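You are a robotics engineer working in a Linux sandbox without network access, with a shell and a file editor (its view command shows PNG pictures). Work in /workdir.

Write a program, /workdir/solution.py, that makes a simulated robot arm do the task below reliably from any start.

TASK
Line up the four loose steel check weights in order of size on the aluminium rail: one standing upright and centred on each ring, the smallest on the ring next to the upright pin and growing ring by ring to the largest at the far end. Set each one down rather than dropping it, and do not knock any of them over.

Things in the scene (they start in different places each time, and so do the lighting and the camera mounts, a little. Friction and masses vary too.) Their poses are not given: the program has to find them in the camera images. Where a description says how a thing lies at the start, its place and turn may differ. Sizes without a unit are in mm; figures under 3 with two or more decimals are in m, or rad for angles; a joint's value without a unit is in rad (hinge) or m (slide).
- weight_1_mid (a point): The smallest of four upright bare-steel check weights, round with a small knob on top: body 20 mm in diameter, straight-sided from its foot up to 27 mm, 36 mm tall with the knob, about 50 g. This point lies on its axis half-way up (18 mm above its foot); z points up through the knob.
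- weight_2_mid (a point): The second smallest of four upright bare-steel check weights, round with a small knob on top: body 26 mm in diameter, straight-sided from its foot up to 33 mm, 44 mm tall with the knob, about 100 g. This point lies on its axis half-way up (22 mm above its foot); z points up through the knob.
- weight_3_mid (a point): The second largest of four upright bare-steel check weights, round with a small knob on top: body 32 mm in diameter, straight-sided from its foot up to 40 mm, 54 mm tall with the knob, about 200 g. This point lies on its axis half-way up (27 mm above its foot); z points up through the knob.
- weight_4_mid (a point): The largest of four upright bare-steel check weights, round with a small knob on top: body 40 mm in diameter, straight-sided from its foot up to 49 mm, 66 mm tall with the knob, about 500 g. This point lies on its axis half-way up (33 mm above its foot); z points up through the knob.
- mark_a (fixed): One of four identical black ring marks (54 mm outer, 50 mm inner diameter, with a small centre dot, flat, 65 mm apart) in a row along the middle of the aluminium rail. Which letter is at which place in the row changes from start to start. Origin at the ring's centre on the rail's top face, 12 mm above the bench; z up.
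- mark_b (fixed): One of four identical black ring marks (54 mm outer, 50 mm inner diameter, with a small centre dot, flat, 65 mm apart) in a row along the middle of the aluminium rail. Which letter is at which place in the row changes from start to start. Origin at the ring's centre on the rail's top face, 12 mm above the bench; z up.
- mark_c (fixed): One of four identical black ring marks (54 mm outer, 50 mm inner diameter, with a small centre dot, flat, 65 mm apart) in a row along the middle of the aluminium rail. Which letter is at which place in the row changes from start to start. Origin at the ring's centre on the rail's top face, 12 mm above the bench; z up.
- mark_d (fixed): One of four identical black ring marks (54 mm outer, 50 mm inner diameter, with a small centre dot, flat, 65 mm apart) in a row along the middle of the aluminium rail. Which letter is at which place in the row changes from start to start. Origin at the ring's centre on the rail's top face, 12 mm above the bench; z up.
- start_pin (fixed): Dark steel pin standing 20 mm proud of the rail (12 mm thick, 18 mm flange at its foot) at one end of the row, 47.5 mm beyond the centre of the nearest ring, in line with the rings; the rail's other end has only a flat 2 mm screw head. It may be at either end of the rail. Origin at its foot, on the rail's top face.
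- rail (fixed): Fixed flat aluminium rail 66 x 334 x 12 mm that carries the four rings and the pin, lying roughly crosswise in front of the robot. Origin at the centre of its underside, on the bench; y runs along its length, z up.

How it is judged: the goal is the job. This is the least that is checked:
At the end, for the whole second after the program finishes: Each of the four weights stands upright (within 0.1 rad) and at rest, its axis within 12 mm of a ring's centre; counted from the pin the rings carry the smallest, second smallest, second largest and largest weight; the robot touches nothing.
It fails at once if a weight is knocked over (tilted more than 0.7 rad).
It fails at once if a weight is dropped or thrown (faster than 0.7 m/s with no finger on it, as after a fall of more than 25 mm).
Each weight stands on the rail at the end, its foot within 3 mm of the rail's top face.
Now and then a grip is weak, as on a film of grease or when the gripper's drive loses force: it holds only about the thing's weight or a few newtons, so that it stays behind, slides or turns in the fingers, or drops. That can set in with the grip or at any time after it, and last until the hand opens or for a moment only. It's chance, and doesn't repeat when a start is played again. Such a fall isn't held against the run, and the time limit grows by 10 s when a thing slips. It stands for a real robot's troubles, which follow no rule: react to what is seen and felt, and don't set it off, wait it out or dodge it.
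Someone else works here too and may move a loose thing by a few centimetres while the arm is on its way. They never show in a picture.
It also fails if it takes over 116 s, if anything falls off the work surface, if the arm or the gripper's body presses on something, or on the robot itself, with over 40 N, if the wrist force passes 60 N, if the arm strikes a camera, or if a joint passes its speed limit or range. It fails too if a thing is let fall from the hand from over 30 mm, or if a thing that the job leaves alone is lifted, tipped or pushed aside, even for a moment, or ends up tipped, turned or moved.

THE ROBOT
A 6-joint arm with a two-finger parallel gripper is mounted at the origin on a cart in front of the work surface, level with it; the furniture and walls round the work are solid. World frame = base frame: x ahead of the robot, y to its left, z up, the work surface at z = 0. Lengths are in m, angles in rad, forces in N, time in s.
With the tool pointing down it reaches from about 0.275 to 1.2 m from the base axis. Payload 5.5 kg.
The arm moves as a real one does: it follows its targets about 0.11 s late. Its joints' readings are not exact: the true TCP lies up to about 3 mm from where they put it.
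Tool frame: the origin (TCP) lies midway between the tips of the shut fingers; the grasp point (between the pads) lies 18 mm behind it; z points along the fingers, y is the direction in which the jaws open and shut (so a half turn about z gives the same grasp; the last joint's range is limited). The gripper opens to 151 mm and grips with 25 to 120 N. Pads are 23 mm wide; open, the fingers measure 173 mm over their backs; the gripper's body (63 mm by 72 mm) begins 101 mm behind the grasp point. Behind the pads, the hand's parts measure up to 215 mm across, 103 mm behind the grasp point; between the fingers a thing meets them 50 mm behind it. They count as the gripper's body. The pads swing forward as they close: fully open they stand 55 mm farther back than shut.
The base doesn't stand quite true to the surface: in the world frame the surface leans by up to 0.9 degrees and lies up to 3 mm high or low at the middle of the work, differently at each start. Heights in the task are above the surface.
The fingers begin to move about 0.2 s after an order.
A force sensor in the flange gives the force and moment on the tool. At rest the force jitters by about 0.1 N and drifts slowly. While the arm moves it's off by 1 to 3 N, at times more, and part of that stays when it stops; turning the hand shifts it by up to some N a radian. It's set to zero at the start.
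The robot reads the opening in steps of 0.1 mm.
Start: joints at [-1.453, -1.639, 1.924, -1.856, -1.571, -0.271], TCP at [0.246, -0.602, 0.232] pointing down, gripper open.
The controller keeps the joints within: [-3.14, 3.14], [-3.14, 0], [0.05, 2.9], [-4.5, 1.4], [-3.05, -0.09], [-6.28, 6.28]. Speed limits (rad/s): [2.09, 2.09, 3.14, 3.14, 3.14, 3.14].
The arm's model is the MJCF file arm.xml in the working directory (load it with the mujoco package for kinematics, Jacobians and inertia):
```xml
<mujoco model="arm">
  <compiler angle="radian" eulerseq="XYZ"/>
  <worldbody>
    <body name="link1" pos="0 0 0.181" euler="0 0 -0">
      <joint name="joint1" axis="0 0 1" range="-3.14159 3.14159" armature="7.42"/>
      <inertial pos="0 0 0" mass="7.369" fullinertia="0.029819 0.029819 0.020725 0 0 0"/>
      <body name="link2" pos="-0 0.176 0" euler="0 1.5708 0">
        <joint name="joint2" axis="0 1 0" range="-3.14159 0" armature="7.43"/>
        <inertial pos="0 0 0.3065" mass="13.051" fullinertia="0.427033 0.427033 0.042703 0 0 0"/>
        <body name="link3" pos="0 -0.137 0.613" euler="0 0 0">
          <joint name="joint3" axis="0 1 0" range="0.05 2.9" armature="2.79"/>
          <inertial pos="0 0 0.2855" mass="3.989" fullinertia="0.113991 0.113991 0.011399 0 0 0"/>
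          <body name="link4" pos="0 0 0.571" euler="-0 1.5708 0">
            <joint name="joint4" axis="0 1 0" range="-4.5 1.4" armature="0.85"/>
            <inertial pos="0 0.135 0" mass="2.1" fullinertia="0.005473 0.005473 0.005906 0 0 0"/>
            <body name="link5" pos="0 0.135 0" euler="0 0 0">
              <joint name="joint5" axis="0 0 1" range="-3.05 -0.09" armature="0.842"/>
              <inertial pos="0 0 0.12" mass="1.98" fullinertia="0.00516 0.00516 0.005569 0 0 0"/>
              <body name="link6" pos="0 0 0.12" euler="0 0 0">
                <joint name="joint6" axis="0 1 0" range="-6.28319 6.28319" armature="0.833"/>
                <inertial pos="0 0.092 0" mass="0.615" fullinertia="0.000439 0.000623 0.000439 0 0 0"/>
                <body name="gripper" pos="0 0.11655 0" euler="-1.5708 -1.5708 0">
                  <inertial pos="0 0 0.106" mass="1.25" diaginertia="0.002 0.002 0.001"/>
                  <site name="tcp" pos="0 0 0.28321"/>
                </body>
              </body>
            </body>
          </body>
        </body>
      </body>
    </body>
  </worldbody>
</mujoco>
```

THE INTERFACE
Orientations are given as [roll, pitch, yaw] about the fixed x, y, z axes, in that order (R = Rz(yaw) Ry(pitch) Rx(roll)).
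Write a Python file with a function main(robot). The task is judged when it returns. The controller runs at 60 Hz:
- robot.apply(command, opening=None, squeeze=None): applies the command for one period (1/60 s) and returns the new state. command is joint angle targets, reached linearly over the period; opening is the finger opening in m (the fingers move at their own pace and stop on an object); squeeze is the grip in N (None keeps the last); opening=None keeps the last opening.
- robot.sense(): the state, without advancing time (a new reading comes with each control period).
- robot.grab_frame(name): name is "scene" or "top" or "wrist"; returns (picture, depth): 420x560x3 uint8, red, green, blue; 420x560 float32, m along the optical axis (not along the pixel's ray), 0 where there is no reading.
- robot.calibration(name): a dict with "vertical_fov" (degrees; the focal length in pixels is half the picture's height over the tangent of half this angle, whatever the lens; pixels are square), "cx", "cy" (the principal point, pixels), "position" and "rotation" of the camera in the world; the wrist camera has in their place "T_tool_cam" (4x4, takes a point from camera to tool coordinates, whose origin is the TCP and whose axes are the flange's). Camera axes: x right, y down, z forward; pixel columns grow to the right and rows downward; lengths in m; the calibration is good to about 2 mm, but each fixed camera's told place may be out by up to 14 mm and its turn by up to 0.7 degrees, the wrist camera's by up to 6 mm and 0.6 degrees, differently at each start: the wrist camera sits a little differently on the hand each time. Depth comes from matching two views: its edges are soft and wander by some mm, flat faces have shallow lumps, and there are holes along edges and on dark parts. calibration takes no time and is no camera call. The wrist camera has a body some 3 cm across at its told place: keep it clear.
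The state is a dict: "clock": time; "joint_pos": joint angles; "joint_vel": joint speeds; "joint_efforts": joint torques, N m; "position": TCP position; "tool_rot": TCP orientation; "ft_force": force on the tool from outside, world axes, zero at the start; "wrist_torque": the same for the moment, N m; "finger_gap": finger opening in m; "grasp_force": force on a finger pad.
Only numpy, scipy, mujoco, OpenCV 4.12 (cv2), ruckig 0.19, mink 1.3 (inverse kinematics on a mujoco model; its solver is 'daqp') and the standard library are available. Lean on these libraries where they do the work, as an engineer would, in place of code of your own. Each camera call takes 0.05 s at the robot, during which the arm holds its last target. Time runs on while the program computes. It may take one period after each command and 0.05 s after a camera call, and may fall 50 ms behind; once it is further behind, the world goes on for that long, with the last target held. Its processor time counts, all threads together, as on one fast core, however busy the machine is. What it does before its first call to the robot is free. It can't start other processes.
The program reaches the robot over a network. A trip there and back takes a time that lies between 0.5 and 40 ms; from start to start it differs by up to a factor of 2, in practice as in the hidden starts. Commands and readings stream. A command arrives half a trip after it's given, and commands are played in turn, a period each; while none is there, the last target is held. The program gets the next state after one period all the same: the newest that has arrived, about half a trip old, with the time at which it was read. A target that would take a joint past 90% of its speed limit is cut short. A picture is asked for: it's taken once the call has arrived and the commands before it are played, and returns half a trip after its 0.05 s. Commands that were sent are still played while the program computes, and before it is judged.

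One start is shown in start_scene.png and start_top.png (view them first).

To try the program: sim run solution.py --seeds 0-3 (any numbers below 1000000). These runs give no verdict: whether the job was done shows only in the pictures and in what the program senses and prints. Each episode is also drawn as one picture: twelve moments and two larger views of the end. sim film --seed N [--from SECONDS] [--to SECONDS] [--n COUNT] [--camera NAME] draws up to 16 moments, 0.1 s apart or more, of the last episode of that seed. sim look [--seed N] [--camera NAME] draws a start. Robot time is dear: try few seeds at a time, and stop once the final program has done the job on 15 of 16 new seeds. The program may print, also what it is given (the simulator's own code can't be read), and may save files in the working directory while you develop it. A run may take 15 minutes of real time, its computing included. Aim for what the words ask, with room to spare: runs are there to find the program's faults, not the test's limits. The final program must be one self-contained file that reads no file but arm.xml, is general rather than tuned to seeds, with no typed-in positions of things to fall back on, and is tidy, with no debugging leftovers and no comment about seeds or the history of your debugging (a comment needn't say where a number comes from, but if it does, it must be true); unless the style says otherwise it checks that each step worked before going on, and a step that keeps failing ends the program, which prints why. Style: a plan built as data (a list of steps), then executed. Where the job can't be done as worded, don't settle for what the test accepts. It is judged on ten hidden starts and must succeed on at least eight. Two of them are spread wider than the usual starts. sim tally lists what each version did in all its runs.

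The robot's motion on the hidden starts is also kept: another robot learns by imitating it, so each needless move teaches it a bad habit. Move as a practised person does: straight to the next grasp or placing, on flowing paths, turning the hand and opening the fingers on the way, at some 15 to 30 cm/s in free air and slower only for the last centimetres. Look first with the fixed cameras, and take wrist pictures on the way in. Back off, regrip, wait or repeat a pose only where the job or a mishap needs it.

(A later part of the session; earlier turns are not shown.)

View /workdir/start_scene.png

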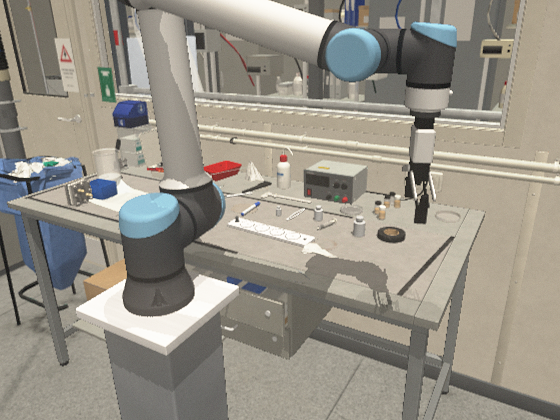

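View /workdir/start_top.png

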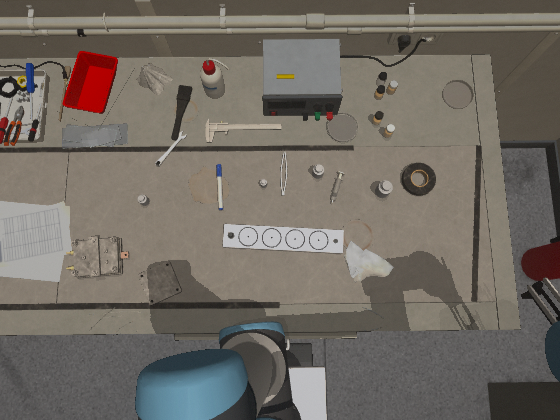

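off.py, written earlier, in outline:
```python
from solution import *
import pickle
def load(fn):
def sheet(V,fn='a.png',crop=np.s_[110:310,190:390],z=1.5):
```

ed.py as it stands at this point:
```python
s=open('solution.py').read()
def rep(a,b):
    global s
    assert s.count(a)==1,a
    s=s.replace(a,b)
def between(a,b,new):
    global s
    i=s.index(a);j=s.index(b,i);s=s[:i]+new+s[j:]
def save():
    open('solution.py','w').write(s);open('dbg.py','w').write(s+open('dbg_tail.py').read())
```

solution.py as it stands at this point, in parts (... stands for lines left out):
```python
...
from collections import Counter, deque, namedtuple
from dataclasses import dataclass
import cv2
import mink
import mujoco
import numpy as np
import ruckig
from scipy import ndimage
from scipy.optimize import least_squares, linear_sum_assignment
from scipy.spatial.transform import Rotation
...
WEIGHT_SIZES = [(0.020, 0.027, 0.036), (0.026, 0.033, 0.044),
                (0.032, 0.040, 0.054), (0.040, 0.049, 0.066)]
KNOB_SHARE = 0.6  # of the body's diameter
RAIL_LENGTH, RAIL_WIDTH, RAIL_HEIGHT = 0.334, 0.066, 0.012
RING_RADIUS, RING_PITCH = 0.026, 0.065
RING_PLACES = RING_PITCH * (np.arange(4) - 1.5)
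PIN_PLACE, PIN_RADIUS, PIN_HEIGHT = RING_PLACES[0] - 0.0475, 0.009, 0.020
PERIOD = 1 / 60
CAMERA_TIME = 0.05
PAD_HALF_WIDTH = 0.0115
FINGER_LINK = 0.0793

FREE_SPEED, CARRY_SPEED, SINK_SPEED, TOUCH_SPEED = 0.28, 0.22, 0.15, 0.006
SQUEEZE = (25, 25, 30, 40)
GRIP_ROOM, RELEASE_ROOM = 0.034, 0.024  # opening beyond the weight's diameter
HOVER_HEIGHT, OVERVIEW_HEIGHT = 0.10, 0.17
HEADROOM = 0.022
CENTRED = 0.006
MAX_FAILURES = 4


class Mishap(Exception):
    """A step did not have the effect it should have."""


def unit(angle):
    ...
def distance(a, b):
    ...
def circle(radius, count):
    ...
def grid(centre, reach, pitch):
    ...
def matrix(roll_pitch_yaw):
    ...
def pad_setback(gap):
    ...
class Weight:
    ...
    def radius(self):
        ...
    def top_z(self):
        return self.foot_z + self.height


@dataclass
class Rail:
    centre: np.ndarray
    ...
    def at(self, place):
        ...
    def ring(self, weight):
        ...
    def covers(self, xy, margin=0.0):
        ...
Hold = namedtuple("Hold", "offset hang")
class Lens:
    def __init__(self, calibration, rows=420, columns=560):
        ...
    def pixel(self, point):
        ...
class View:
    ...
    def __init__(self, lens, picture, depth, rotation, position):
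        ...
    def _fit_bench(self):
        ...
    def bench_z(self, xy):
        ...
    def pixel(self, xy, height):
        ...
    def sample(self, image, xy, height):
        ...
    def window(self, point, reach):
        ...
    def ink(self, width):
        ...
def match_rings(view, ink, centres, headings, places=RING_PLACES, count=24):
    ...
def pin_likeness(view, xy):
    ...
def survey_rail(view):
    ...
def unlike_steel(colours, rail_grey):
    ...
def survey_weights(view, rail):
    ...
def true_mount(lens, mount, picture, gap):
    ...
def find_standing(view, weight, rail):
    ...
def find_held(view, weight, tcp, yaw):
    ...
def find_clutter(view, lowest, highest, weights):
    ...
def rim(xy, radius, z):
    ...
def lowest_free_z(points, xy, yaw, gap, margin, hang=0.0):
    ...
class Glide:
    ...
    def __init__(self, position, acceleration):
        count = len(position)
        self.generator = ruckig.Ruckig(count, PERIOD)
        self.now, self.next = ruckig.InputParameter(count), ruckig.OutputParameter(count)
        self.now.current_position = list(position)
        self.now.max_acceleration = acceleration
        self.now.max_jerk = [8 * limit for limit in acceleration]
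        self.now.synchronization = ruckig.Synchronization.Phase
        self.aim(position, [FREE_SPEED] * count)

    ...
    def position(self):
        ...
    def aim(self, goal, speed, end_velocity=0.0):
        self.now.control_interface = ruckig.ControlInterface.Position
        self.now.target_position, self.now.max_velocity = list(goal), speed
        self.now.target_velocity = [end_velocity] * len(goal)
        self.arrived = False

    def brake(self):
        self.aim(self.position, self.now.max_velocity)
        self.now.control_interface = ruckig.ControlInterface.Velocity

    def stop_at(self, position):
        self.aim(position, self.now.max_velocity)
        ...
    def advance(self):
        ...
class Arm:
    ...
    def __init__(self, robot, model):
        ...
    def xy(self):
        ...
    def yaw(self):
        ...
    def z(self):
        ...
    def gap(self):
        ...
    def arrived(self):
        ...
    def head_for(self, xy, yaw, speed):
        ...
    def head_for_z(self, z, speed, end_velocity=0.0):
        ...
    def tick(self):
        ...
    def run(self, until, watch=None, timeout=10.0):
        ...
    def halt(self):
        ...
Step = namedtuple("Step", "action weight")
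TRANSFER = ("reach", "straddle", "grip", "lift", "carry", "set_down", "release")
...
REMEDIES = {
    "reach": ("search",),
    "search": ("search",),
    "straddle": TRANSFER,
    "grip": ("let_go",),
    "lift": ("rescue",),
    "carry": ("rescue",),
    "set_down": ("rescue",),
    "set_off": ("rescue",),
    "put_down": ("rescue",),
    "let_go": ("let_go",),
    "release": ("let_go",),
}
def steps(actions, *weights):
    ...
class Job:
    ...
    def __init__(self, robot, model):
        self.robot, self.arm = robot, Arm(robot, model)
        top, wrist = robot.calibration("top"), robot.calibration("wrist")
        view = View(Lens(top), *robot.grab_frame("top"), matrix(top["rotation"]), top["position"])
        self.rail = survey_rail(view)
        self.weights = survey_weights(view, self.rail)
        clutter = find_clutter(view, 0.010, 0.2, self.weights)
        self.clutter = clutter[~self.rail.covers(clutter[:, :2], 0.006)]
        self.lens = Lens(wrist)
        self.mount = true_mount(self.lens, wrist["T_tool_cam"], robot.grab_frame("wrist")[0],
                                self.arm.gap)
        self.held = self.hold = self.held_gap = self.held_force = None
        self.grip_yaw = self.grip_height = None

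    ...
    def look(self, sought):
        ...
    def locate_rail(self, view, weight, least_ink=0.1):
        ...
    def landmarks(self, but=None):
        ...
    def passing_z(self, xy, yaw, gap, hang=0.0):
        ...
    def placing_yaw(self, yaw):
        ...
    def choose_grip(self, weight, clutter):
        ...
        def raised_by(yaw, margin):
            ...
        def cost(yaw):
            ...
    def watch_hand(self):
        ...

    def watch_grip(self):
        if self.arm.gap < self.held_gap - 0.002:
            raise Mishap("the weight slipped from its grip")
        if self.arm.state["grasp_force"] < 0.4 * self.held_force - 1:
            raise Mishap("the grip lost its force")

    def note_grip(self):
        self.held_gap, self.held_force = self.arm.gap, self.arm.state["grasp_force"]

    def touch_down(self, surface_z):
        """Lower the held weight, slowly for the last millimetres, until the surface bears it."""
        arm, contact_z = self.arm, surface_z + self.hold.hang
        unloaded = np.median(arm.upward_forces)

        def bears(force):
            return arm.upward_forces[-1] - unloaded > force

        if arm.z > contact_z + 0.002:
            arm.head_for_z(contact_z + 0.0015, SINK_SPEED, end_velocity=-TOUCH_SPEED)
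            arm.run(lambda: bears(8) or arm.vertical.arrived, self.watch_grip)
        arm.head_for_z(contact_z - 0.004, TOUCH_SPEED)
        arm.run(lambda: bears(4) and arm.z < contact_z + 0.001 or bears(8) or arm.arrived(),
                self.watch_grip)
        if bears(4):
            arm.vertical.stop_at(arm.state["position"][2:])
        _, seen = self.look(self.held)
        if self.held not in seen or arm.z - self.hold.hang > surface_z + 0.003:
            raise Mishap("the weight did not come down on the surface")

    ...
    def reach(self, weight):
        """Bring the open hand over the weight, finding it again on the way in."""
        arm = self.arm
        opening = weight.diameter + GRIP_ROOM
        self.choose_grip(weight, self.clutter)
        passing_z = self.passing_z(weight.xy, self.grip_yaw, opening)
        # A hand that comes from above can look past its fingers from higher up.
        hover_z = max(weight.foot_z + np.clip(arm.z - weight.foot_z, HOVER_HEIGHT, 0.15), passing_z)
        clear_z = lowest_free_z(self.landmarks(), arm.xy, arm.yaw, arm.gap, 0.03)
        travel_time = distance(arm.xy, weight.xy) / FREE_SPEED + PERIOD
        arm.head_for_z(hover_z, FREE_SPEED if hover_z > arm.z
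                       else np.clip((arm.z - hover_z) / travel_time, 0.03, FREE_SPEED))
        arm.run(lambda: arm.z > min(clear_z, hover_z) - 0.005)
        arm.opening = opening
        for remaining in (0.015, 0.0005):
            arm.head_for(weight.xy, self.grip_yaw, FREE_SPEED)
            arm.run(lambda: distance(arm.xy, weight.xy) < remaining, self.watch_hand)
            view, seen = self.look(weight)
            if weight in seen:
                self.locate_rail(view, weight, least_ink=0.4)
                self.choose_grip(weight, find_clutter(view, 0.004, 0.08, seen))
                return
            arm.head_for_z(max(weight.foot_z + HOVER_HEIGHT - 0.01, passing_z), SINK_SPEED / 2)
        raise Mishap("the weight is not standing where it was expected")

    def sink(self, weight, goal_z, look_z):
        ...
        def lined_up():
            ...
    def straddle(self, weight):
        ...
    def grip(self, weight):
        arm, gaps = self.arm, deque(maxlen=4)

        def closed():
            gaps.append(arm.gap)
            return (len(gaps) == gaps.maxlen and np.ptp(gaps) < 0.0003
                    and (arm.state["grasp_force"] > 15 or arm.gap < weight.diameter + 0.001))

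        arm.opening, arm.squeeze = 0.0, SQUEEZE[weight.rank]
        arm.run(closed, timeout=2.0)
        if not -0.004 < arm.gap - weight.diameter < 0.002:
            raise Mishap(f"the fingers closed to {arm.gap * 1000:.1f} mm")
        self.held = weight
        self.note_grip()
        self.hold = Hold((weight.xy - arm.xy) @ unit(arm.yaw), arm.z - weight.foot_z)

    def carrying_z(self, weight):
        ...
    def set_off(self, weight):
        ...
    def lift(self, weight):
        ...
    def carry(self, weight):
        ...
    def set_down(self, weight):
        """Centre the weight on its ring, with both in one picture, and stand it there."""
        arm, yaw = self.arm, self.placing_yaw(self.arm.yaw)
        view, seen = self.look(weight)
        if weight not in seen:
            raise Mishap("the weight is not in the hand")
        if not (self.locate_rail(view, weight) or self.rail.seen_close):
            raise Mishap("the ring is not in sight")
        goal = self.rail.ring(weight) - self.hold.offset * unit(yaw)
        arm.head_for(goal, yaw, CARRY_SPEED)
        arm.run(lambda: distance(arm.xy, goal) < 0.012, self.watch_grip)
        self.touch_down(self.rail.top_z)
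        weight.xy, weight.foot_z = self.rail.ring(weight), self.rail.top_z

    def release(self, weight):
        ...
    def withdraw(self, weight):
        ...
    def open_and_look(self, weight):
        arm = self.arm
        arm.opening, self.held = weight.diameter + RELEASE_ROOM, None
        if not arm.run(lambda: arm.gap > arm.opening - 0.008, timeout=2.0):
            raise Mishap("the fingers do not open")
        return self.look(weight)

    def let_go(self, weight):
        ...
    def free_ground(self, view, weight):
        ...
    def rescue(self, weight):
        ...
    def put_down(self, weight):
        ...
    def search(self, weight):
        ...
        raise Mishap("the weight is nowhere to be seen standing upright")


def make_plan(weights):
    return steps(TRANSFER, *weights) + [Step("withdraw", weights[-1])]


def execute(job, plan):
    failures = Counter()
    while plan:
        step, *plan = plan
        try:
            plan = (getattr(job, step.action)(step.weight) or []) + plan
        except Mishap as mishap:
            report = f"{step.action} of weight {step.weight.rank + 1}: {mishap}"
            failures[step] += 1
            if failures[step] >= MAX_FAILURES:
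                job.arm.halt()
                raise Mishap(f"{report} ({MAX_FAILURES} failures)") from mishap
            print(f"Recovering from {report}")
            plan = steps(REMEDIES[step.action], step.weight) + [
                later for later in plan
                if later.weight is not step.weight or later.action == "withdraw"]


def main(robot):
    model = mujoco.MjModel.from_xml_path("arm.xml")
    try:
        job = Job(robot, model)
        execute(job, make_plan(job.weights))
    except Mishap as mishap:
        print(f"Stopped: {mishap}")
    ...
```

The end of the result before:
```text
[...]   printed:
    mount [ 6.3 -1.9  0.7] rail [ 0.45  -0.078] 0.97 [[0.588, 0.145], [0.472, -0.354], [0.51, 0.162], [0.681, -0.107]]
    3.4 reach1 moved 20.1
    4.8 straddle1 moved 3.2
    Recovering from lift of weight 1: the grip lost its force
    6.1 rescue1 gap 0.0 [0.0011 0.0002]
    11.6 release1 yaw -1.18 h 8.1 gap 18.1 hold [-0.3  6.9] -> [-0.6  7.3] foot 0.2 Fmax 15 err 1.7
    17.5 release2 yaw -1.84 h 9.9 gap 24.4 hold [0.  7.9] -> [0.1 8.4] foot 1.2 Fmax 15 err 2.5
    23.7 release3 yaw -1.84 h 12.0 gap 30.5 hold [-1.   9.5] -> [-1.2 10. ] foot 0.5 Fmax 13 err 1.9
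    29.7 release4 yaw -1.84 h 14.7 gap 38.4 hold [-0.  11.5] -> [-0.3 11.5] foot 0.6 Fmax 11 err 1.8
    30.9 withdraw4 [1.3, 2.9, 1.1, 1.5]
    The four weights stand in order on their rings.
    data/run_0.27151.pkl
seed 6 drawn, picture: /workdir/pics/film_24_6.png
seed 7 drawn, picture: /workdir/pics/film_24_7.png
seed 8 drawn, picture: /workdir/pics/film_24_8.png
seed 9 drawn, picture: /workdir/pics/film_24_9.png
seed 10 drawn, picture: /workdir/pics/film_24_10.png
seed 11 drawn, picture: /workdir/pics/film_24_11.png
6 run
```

```bash
cd /workdir; cat > slip.py <<'E'
from off import *
import sys
A=[]
for f in sys.argv[1:]:
  L,r,W,V=load(f'data/run_{f}.pkl');i=[l[0][:6] for l in L].index('rescue');t=L[i][1]['clock'];print(f)
  A+=[v for v in V if v[3]['clock']>t-1.3][:6]
  for tag,s,l,z,o in L[i-36:i+40:3]: print(tag,s['clock'],(s['position']*1e3).round(),s['ft_force'].round(1),round(s['finger_gap']*1e3,1),round(s['grasp_force'],1))
sheet(A)
E
python slip.py 0.28853 0.30991 0.27151
```

View /workdir/a.png

```text
0.28853
grip1 4.3083 [ 651. -116.    6.] [0.4 1.3 0.5] 54.0 0.0
grip1 4.3583 [ 651. -116.    6.] [-0.   1.  -0.1] 54.0 0.0
grip1 4.4083 [ 651. -116.    6.] [-0.1  1.3  0.4] 51.4 0.0
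grip1 4.4583 [ 651. -116.    6.] [-0.1  1.2  0.5] 43.7 0.0
grip1 4.5083 [ 651. -116.    6.] [-0.1  1.   0.4] 35.7 0.0
grip1 4.5583 [ 651. -116.    6.] [-0.1  1.5  0.4] 27.7 0.0
grip1 4.6083 [ 651. -116.    6.] [0.7 2.3 2.8] 19.8 2.0
grip1 4.6583 [ 651. -116.    6.] [-0.2  1.3  2.9] 18.1 24.9
lift1 4.7083 [ 651. -116.    6.] [-0.2  1.3  3.8] 18.1 25.0
lift1 4.7583 [ 651. -116.    6.] [-0.2  1.2  3.5] 18.1 25.0
lift1 4.8083 [ 651. -116.    6.] [0.5 1.1 1.6] 18.1 24.8
lift1 4.8583 [ 651. -116.    6.] [-0.2  1.4 -0.8] 18.1 24.6
rescue1 4.9083 [ 651. -116.    7.] [ 0.1  0.7 -1.1] 19.4 6.7
rescue1 4.9583 [ 651. -116.   10.] [-1.6  1.8 -1.2] 19.8 0.7
rescue1 5.0083 [ 650. -116.   15.] [-1.   0.9 -1.6] 19.8 0.6
rescue1 5.0583 [ 651. -116.   21.] [-0.5  0.7 -0.7] 19.6 0.9
rescue1 5.1083 [ 651. -116.   27.] [-1.1  1.3 -1. ] 18.5 0.0
rescue1 5.1583 [ 651. -116.   34.] [ 0.3  1.2 -0.2] 12.0 4.2
rescue1 5.2083 [ 651. -116.   39.] [-0.6  1.   0.8] 9.5 0.0
rescue1 5.2583 [ 651. -117.   44.] [-0.2  1.2  0.8] 0.6 0.0
rescue1 5.3083 [ 651. -117.   46.] [-0.3  0.7  0.2] 0.0 0.0
rescue1 5.3583 [ 651. -116.   47.] [-0.6  0.1 -0.1] 0.0 0.0
rescue1 5.4083 [ 651. -116.   48.] [-0.5  0.5 -0.1] 0.0 0.0
let_go1 5.5333 [ 651. -116.   48.] [-0.6  0.8 -0.4] 0.0 0.0
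let_go1 5.5833 [ 651. -116.   48.] [-0.3  1.1 -0.6] 0.0 0.0
let_go1 5.6333 [ 651. -116.   48.] [-0.3  0.9 -0.4] 0.0 0.0
0.30991
grip3 17.525 [564. 134.  13.] [ 0.   0.2 -0.3] 66.0 0.0
grip3 17.575 [564. 134.  12.] [-0.   0.2 -0.4] 66.0 0.0
grip3 17.625 [563. 134.  12.] [-0.4  0.2 -0.6] 61.0 0.0
grip3 17.675 [563. 134.  12.] [-0.7  0.1 -0.4] 53.1 0.0
grip3 17.725 [563. 134.  12.] [-0.3  0.2 -0.1] 45.0 0.0
grip3 17.775 [563. 134.  12.] [-0.   0.3 -0.2] 37.1 0.0
grip3 17.825 [563. 134.  12.] [-4.7  0.5 14. ] 30.5 28.8
grip3 17.875 [563. 134.  13.] [-0.5  0.6  4.6] 30.5 30.1
lift3 17.925 [563. 134.  13.] [-0.6  0.5  4.7] 30.5 30.1
lift3 17.975 [563. 134.  13.] [-0.5  0.5  4.7] 30.5 30.1
lift3 18.025 [563. 134.  13.] [0.4 0.6 1.8] 30.5 29.7
lift3 18.075 [563. 134.  13.] [-0.6  0.4 -1.9] 30.7 24.3
rescue3 18.125 [562. 134.  14.] [-0.1  0.3 -2.2] 31.4 5.6
rescue3 18.175 [562. 134.  17.] [-0.2 -0.  -2.2] 31.5 4.6
rescue3 18.225 [562. 134.  21.] [ 0.2 -0.3 -2.5] 31.5 4.1
rescue3 18.275 [562. 134.  28.] [-0.6 -0.1 -1. ] 31.5 3.4
rescue3 18.325 [563. 134.  35.] [ 0.2  0.6 -0.5] 31.4 2.5
rescue3 18.375 [563. 134.  42.] [-1.  -0.2  0.5] 30.5 0.0
rescue3 18.425 [563. 134.  49.] [-0.5  0.5  0.2] 19.5 8.2
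rescue3 18.475 [563. 134.  55.] [-0.5 -0.1 -0.1] 19.5 5.5
rescue3 18.525 [563. 134.  58.] [-0.3 -0.6  0.5] 13.1 0.0
rescue3 18.575 [563. 134.  61.] [-1.1 -0.2 -0. ] 1.3 0.0
rescue3 18.625 [563. 134.  61.] [-0.7  0.2 -0.1] 0.0 0.0
rescue3 18.675 [563. 134.  62.] [-0.9  0.  -0. ] 0.0 0.0
let_go3 18.8167 [563. 134.  62.] [-0.8 -0.  -0.2] 0.0 0.0
let_go3 18.8667 [563. 134.  62.] [-0.9 -0.1 -0.5] 0.0 0.0
0.27151
grip1 5.0083 [607. 138.   3.] [-0.3 -0.5  0.5] 54.0 0.0
grip1 5.0583 [607. 138.   2.] [-0.2 -0.6  0.5] 54.0 0.0
grip1 5.1083 [608. 139.   2.] [-0.6 -0.4  0.7] 53.4 0.0
grip1 5.1583 [608. 139.   2.] [ 0.1 -0.3  0.2] 46.4 0.0
grip1 5.2083 [608. 139.   2.] [-0.3 -0.5  0.4] 38.3 0.0
grip1 5.2583 [608. 139.   2.] [-0.1 -0.7  0.5] 30.4 0.0
grip1 5.3083 [608. 139.   2.] [-0.1 -0.8  0.4] 22.3 0.0
grip1 5.3583 [608. 139.   2.] [-0.1 -0.5  3.4] 18.1 24.7
lift1 5.4083 [608. 139.   2.] [-0.7 -0.9  4.4] 18.1 24.8
lift1 5.4583 [608. 139.   2.] [-0.7 -0.7  4.1] 18.1 24.8
lift1 5.5083 [608. 139.   2.] [-0.4 -0.5  3.2] 18.1 24.7
lift1 5.5583 [608. 139.   2.] [-0.  -0.9  0.2] 18.1 24.4
rescue1 5.6083 [608. 139.   3.] [-0.5 -1.  -0.6] 19.4 6.7
rescue1 5.6583 [608. 139.   4.] [ 0.3 -0.3 -1.3] 19.8 1.2
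rescue1 5.7083 [608. 139.   8.] [-0.3 -1.  -1.9] 19.6 0.5
rescue1 5.7583 [608. 139.  13.] [ 0.3 -1.6 -1. ] 19.6 0.9
rescue1 5.8083 [608. 139.  19.] [ 0.2 -1.3 -0.9] 19.5 1.3
rescue1 5.8583 [608. 139.  25.] [ 0.4 -1.2  1.1] 17.0 0.0
rescue1 5.9083 [608. 139.  31.] [0.7 0.6 0.8] 11.7 4.6
rescue1 5.9583 [608. 139.  35.] [ 0.4 -0.5  1.2] 11.2 0.0
rescue1 6.0083 [609. 139.  38.] [0.3 0.1 1.1] 1.2 0.0
rescue1 6.0583 [609. 139.  40.] [0.2 0.1 0.7] 0.0 0.0
rescue1 6.1083 [608. 139.  40.] [-0.4 -0.   0.4] 0.0 0.0
let_go1 6.2583 [608. 139.  40.] [-0.4 -0.   0.2] 0.0 0.0
let_go1 6.3083 [608. 139.  40.] [-0.5 -0.1  0.2] 0.0 0.0
let_go1 6.3583 [608. 139.  40.] [-0.5 -0.   0.2] -0.0 0.0
```

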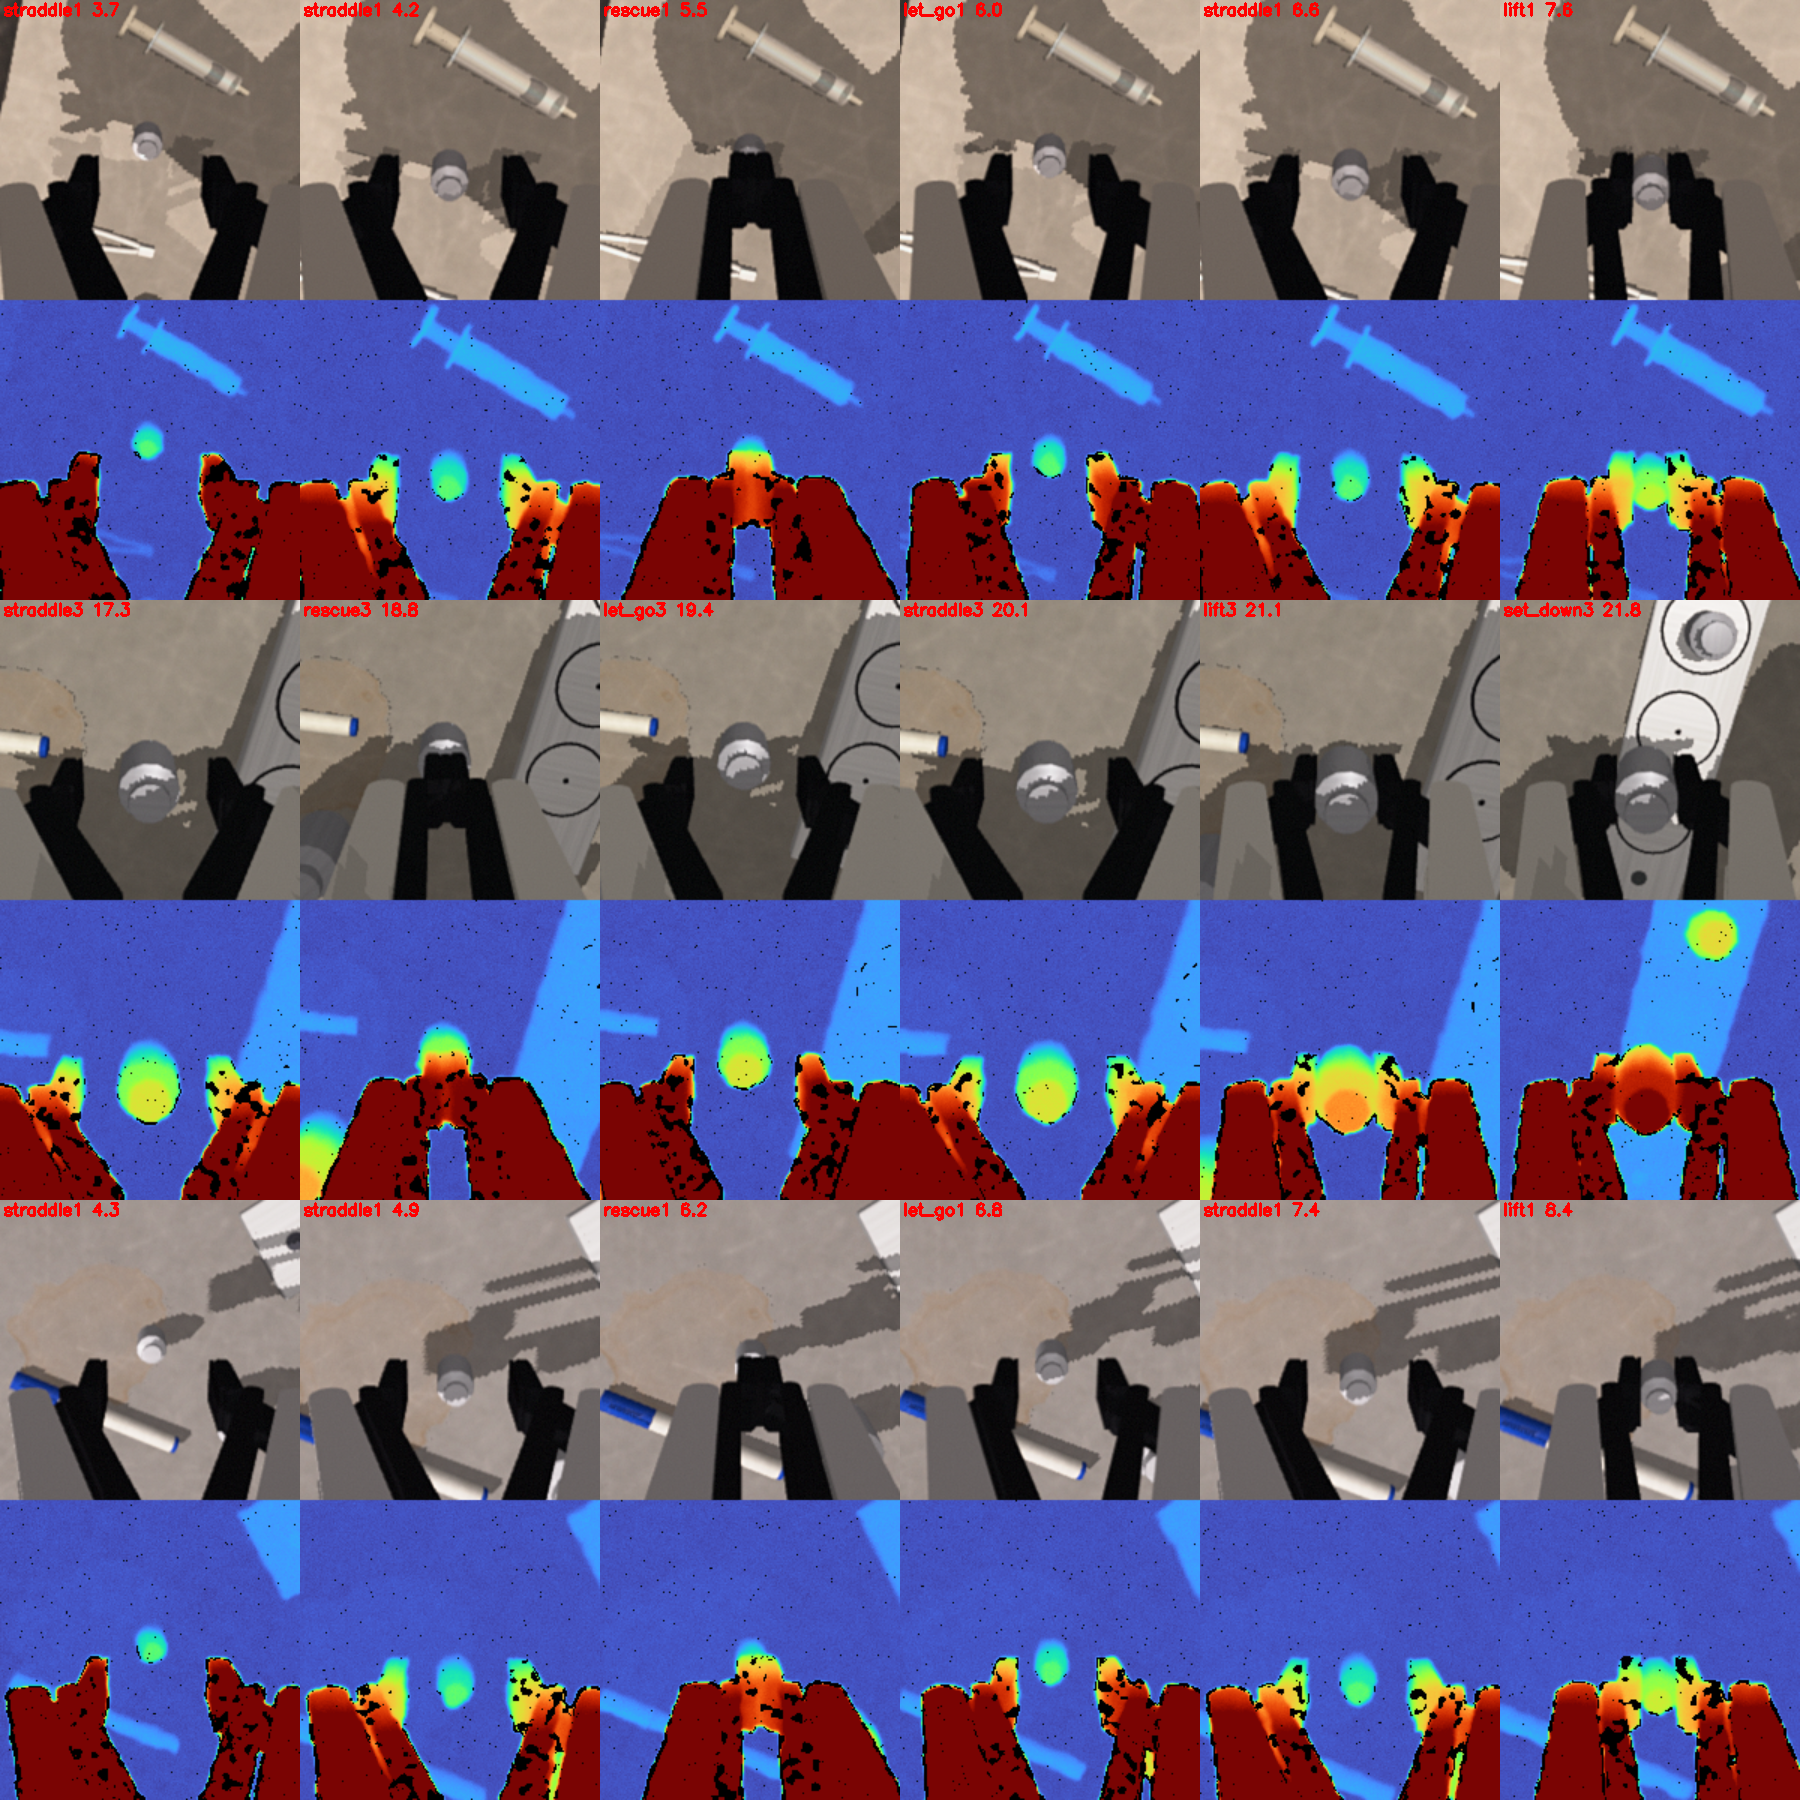

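```bash
cd /workdir; python - <<'E'
from ed import *
rep("""        self.now.max_acceleration = acceleration
        self.now.max_jerk = [8 * limit for limit in acceleration]
""","""        self.acceleration = np.array(acceleration)
""")
rep("""        self.now.target_velocity = [end_velocity] * len(goal)
""","""        self.now.target_velocity = [end_velocity] * len(goal)
        self.now.max_acceleration = list(self.acceleration)
        self.now.max_jerk = list(8 * self.acceleration)
""")
rep("""ControlInterface.Velocity
""","""ControlInterface.Velocity
        self.now.max_acceleration = list(2 * self.acceleration)
        self.now.max_jerk = list(40 * self.acceleration)
""")
rep("HOVER_HEIGHT, OVERVIEW","BITE = 0.007  # the fingers are sent this far inside the diameter, short of the knob\nHOVER_HEIGHT, OVERVIEW")
rep("arm.opening, arm.squeeze = 0.0, ","arm.opening, arm.squeeze = weight.diameter - BITE, ")
rep("if not -0.004 < arm.gap - weight.diameter < 0.002:","if not weight.fills(arm.gap):")
rep("""        return self.foot_z + self.height
""","""        return self.foot_z + self.height

    def fills(self, gap):
        \"\"\"Whether the fingers, whose pads give a little, are closed on this weight's body.\"\"\"
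        return -0.004 < gap - self.diameter < 0.002
""")
rep("""        view, seen = self.look(weight)
        self.note_grip()
        if weight not in seen or arm.gap < 0.3 * weight.diameter:""","""        view, _ = self.look(weight)
        self.held_force = arm.state["grasp_force"]
        if not weight.fills(arm.gap):""")
between("\n    def note_grip","\n    def touch_down","")
rep("        self.held = weight\n        self.note_grip()\n","        self.held, self.held_force = weight, arm.state[\"grasp_force\"]\n")
rep("self.held_gap = self.held_force","self.held_force")
rep("if self.arm.gap < self.held_gap - 0.002:","if not self.held.fills(self.arm.gap):")
between("        if bears(4):\n","            raise Mishap(\"the weight did not come down","""        felt = bears(4)
        if felt:
            arm.vertical.stop_at(arm.state["position"][2:])
        self.look(self.held)
        if arm.z - self.hold.hang > surface_z + (0.008 if felt else 0.003):
""")
rep("""        view, seen = self.look(weight)
        if weight not in seen:
            raise Mishap("the weight is not in the hand")
""","""        view, _ = self.look(weight)
""")
rep("MAX_FAILURES = 4","MAX_TRIES = 5")
between("def execute(","def main(",'''def execute(job, plan):
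    tries, trouble = Counter(), "a weight is off its ring"
    while plan:
        step, *plan = plan
        name = f"{step.action} of weight {step.weight.rank + 1}"
        if tries[step] == MAX_TRIES:
            job.arm.halt()
            raise Mishap(f"{name} was tried {MAX_TRIES} times: {trouble}")
        tries[step] += 1
        try:
            plan = (getattr(job, step.action)(step.weight) or []) + plan
        except Mishap as mishap:
            trouble = str(mishap)
            print(f"Recovering from {name}: {trouble}")
            plan = steps(REMEDIES[step.action], step.weight) + [
                later for later in plan
                if later.weight is not step.weight or later.action == "withdraw"]


''')
save()
E
cat > inj.py <<'E'

_m2=main
def main(robot):
    k=int(robot.calibration('top')['position'][0]*1e5)
    st={'n':0,'done':set(),'mode':None}
    oc=Job.carry
    def carry(s,w):
        if w.rank not in st['done']:
            st['done'].add(w.rank);st.update(n=0,mode=MODES[w.rank],d=w.diameter)
        return oc(s,w)
    Job.carry=carry
    oi=Job.__init__
    def init(s,*a):
        oi(s,*a);s.weights[0].xy=s.weights[0].xy+SHIFT
    Job.__init__=init
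    class R:
        def __getattr__(s,n): return getattr(robot,n)
        def apply(s,q,o,f):
            st['n']+=1
            if st['mode']=='drop' and 12<st['n']<26: o=st['d']+.001
            r=robot.apply(q,o,f)
            if st['mode']=='weak' and 28<st['n']<32: r=dict(r,grasp_force=2.)
            return r
    _m2(R())
E
(cat dbg.py inj.py; echo "MODES=['weak']*4;SHIFT=np.array([.05,-.05])")>i1.py; (cat dbg.py inj.py; echo "MODES=['drop']*4;SHIFT=0")>i2.py; sim run i1.py --seeds 12; sim run i2.py --seeds 13
```

```text
seed 12: ran (37.57 s, 0.22 s of it while the program computed)
  peaks (forces smoothed over 0.04 s; joint_speed as a share of its limit): {'wrist_N': 12.44, 'joint_speed': 0.44}
  printed:
    mount [-0.8  0.9  6.2] rail [ 0.561 -0.008] 1.62 [[0.56, -0.263], [0.664, 0.093], [0.684, -0.178], [0.653, 0.3]]
    2.1 reach1 moved 58.7
    Recovering from carry of weight 1: the grip lost its force
    5.7 rescue1 gap 18.1 [0.0004 0.0075]
    7.4 release1 yaw -2.10 h 8.1 gap 18.1 hold [0.3 6.9] -> [0.3 7.5] foot 0.2 Fmax 14 err 0.2
    Recovering from carry of weight 2: the grip lost its force
    11.7 rescue2 gap 24.4 [0.     0.0084]
    13.6 release2 yaw -1.87 h 9.9 gap 24.4 hold [0.4 8.7] -> [0.  8.4] foot 0.6 Fmax 13 err 1.0
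    Recovering from carry of weight 3: the grip lost its force
    17.8 rescue3 gap 30.5 [0.0006 0.0102]
    20.0 put_down3 gap 30.5 [0.0005 0.0103]
    24.1 release3 yaw -1.87 h 12.0 gap 30.5 hold [-0.  10.4] -> [ 0.1 10.5] foot 1.0 Fmax 11 err 0.6
    Recovering from carry of weight 4: the grip lost its force
    28.7 rescue4 gap 38.3 [-0.0002  0.0118]
    30.7 put_down4 gap 38.3 [-0.0004  0.0117]
    34.9 release4 yaw -1.87 h 14.7 gap 38.4 hold [-0.1 12.1] -> [-0.5 12.1] foot 0.7 Fmax 8 err 1.2
    36.0 withdraw4 [2.8, 1.6, 0.6, 1.2]
    The four weights stand in order on their rings.
    data/run_0.26967.pkl
seed 12 drawn, picture: /workdir/pics/film_25_12.png
1 run
seed 13: stopped at 43.36 s: the program stopped with an error, or used up its computing time (43.36 s, 0.08 s of it while the program computed)
  peaks (forces smoothed over 0.04 s; joint_speed as a share of its limit): {'wrist_N': 13.13, 'joint_speed': 0.42}; upsets: ['weight_1 was moved 32 mm at 3.3 s']
  printed:
    Traceback (most recent call last):
      File "/workdir/i2.py", line 984, in main
        _m2(R())
        ~~~^^^^^
      File "/workdir/i2.py", line 960, in main
        _pk.dump((LOG,FR,{n:robot.calibration(n) for n in('top','wrist')}),open(nm,'wb'))
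        ~~~~~~~~^^^^^^^^^^^^^^^^^^^^^^^^^^^^^^^^^^^^^^^^^^^^^^^^^^^^^^^^^^^^^^^^^^^^^^^^^
    OSError: [Errno 27] File too large
    mount [ 1.1 -3.1  4.8] rail [0.505 0.046] -1.33 [[0.615, 0.295], [0.551, -0.254], [0.7, 0.091], [0.69, -0.115]]
    3.9 reach1 moved 44.4
    Recovering from carry of weight 1: the grip lost its force
    7.2 rescue1 gap 13.1 [-0.0006  0.0092]
    12.3 release1 yaw -1.18 h 8.1 gap 17.8 hold [0.  7.6] -> [-0.4  8.3] foot -0.6 Fmax 14 err 0.5
    Recovering from carry of weight 2: the grip lost its force
    17.2 rescue2 gap 19.0 [-0.0001  0.0104]
    23.2 release2 yaw -1.18 h 9.9 gap 24.2 hold [0.4 8.6] -> [ 0.  10.3] foot -0.1 Fmax 13 err 0.6
    Recovering from carry of weight 3: the grip lost its force
    27.4 rescue3 gap 25.0 [0.0001 0.0115]
    32.7 release3 yaw -1.18 h 12.0 gap 30.4 hold [-0.7 10.2] -> [-0.5 11.3] foot -0.6 Fmax 12 err 0.9
    Recovering from carry of weight 4: the grip lost its force
    36.9 rescue4 gap 32.9 [-0.0004  0.0137]
    Recovering from reach of weight 4: the weight is not standing where it was expected
    39.1 search4 gap 74.1 [-0.0004  0.0137]
    Recovering from search of weight 4: the weight is nowhere to be seen standing upright
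    40.1 search4 gap 74.1 [-0.0004  0.0137]
    Recovering from search of weight 4: the weight is nowhere to be seen standing upright
    41.1 search4 gap 74.1 [-0.0004  0.0137]
    Recovering from search of weight 4: the weight is nowhere to be seen standing upright
    42.1 search4 gap 74.1 [-0.0004  0.0137]
    Recovering from search of weight 4: the weight is nowhere to be seen standing upright
    43.1 search4 gap 74.1 [-0.0004  0.0137]
    Recovering from search of weight 4: the weight is nowhere to be seen standing upright
    Stopped: search of weight 4 was tried 5 times: the weight is nowhere to be seen standing upright
    data/run_0.31814.pkl
seed 13 drawn, picture: /workdir/pics/film_26_13.png
1 run
```

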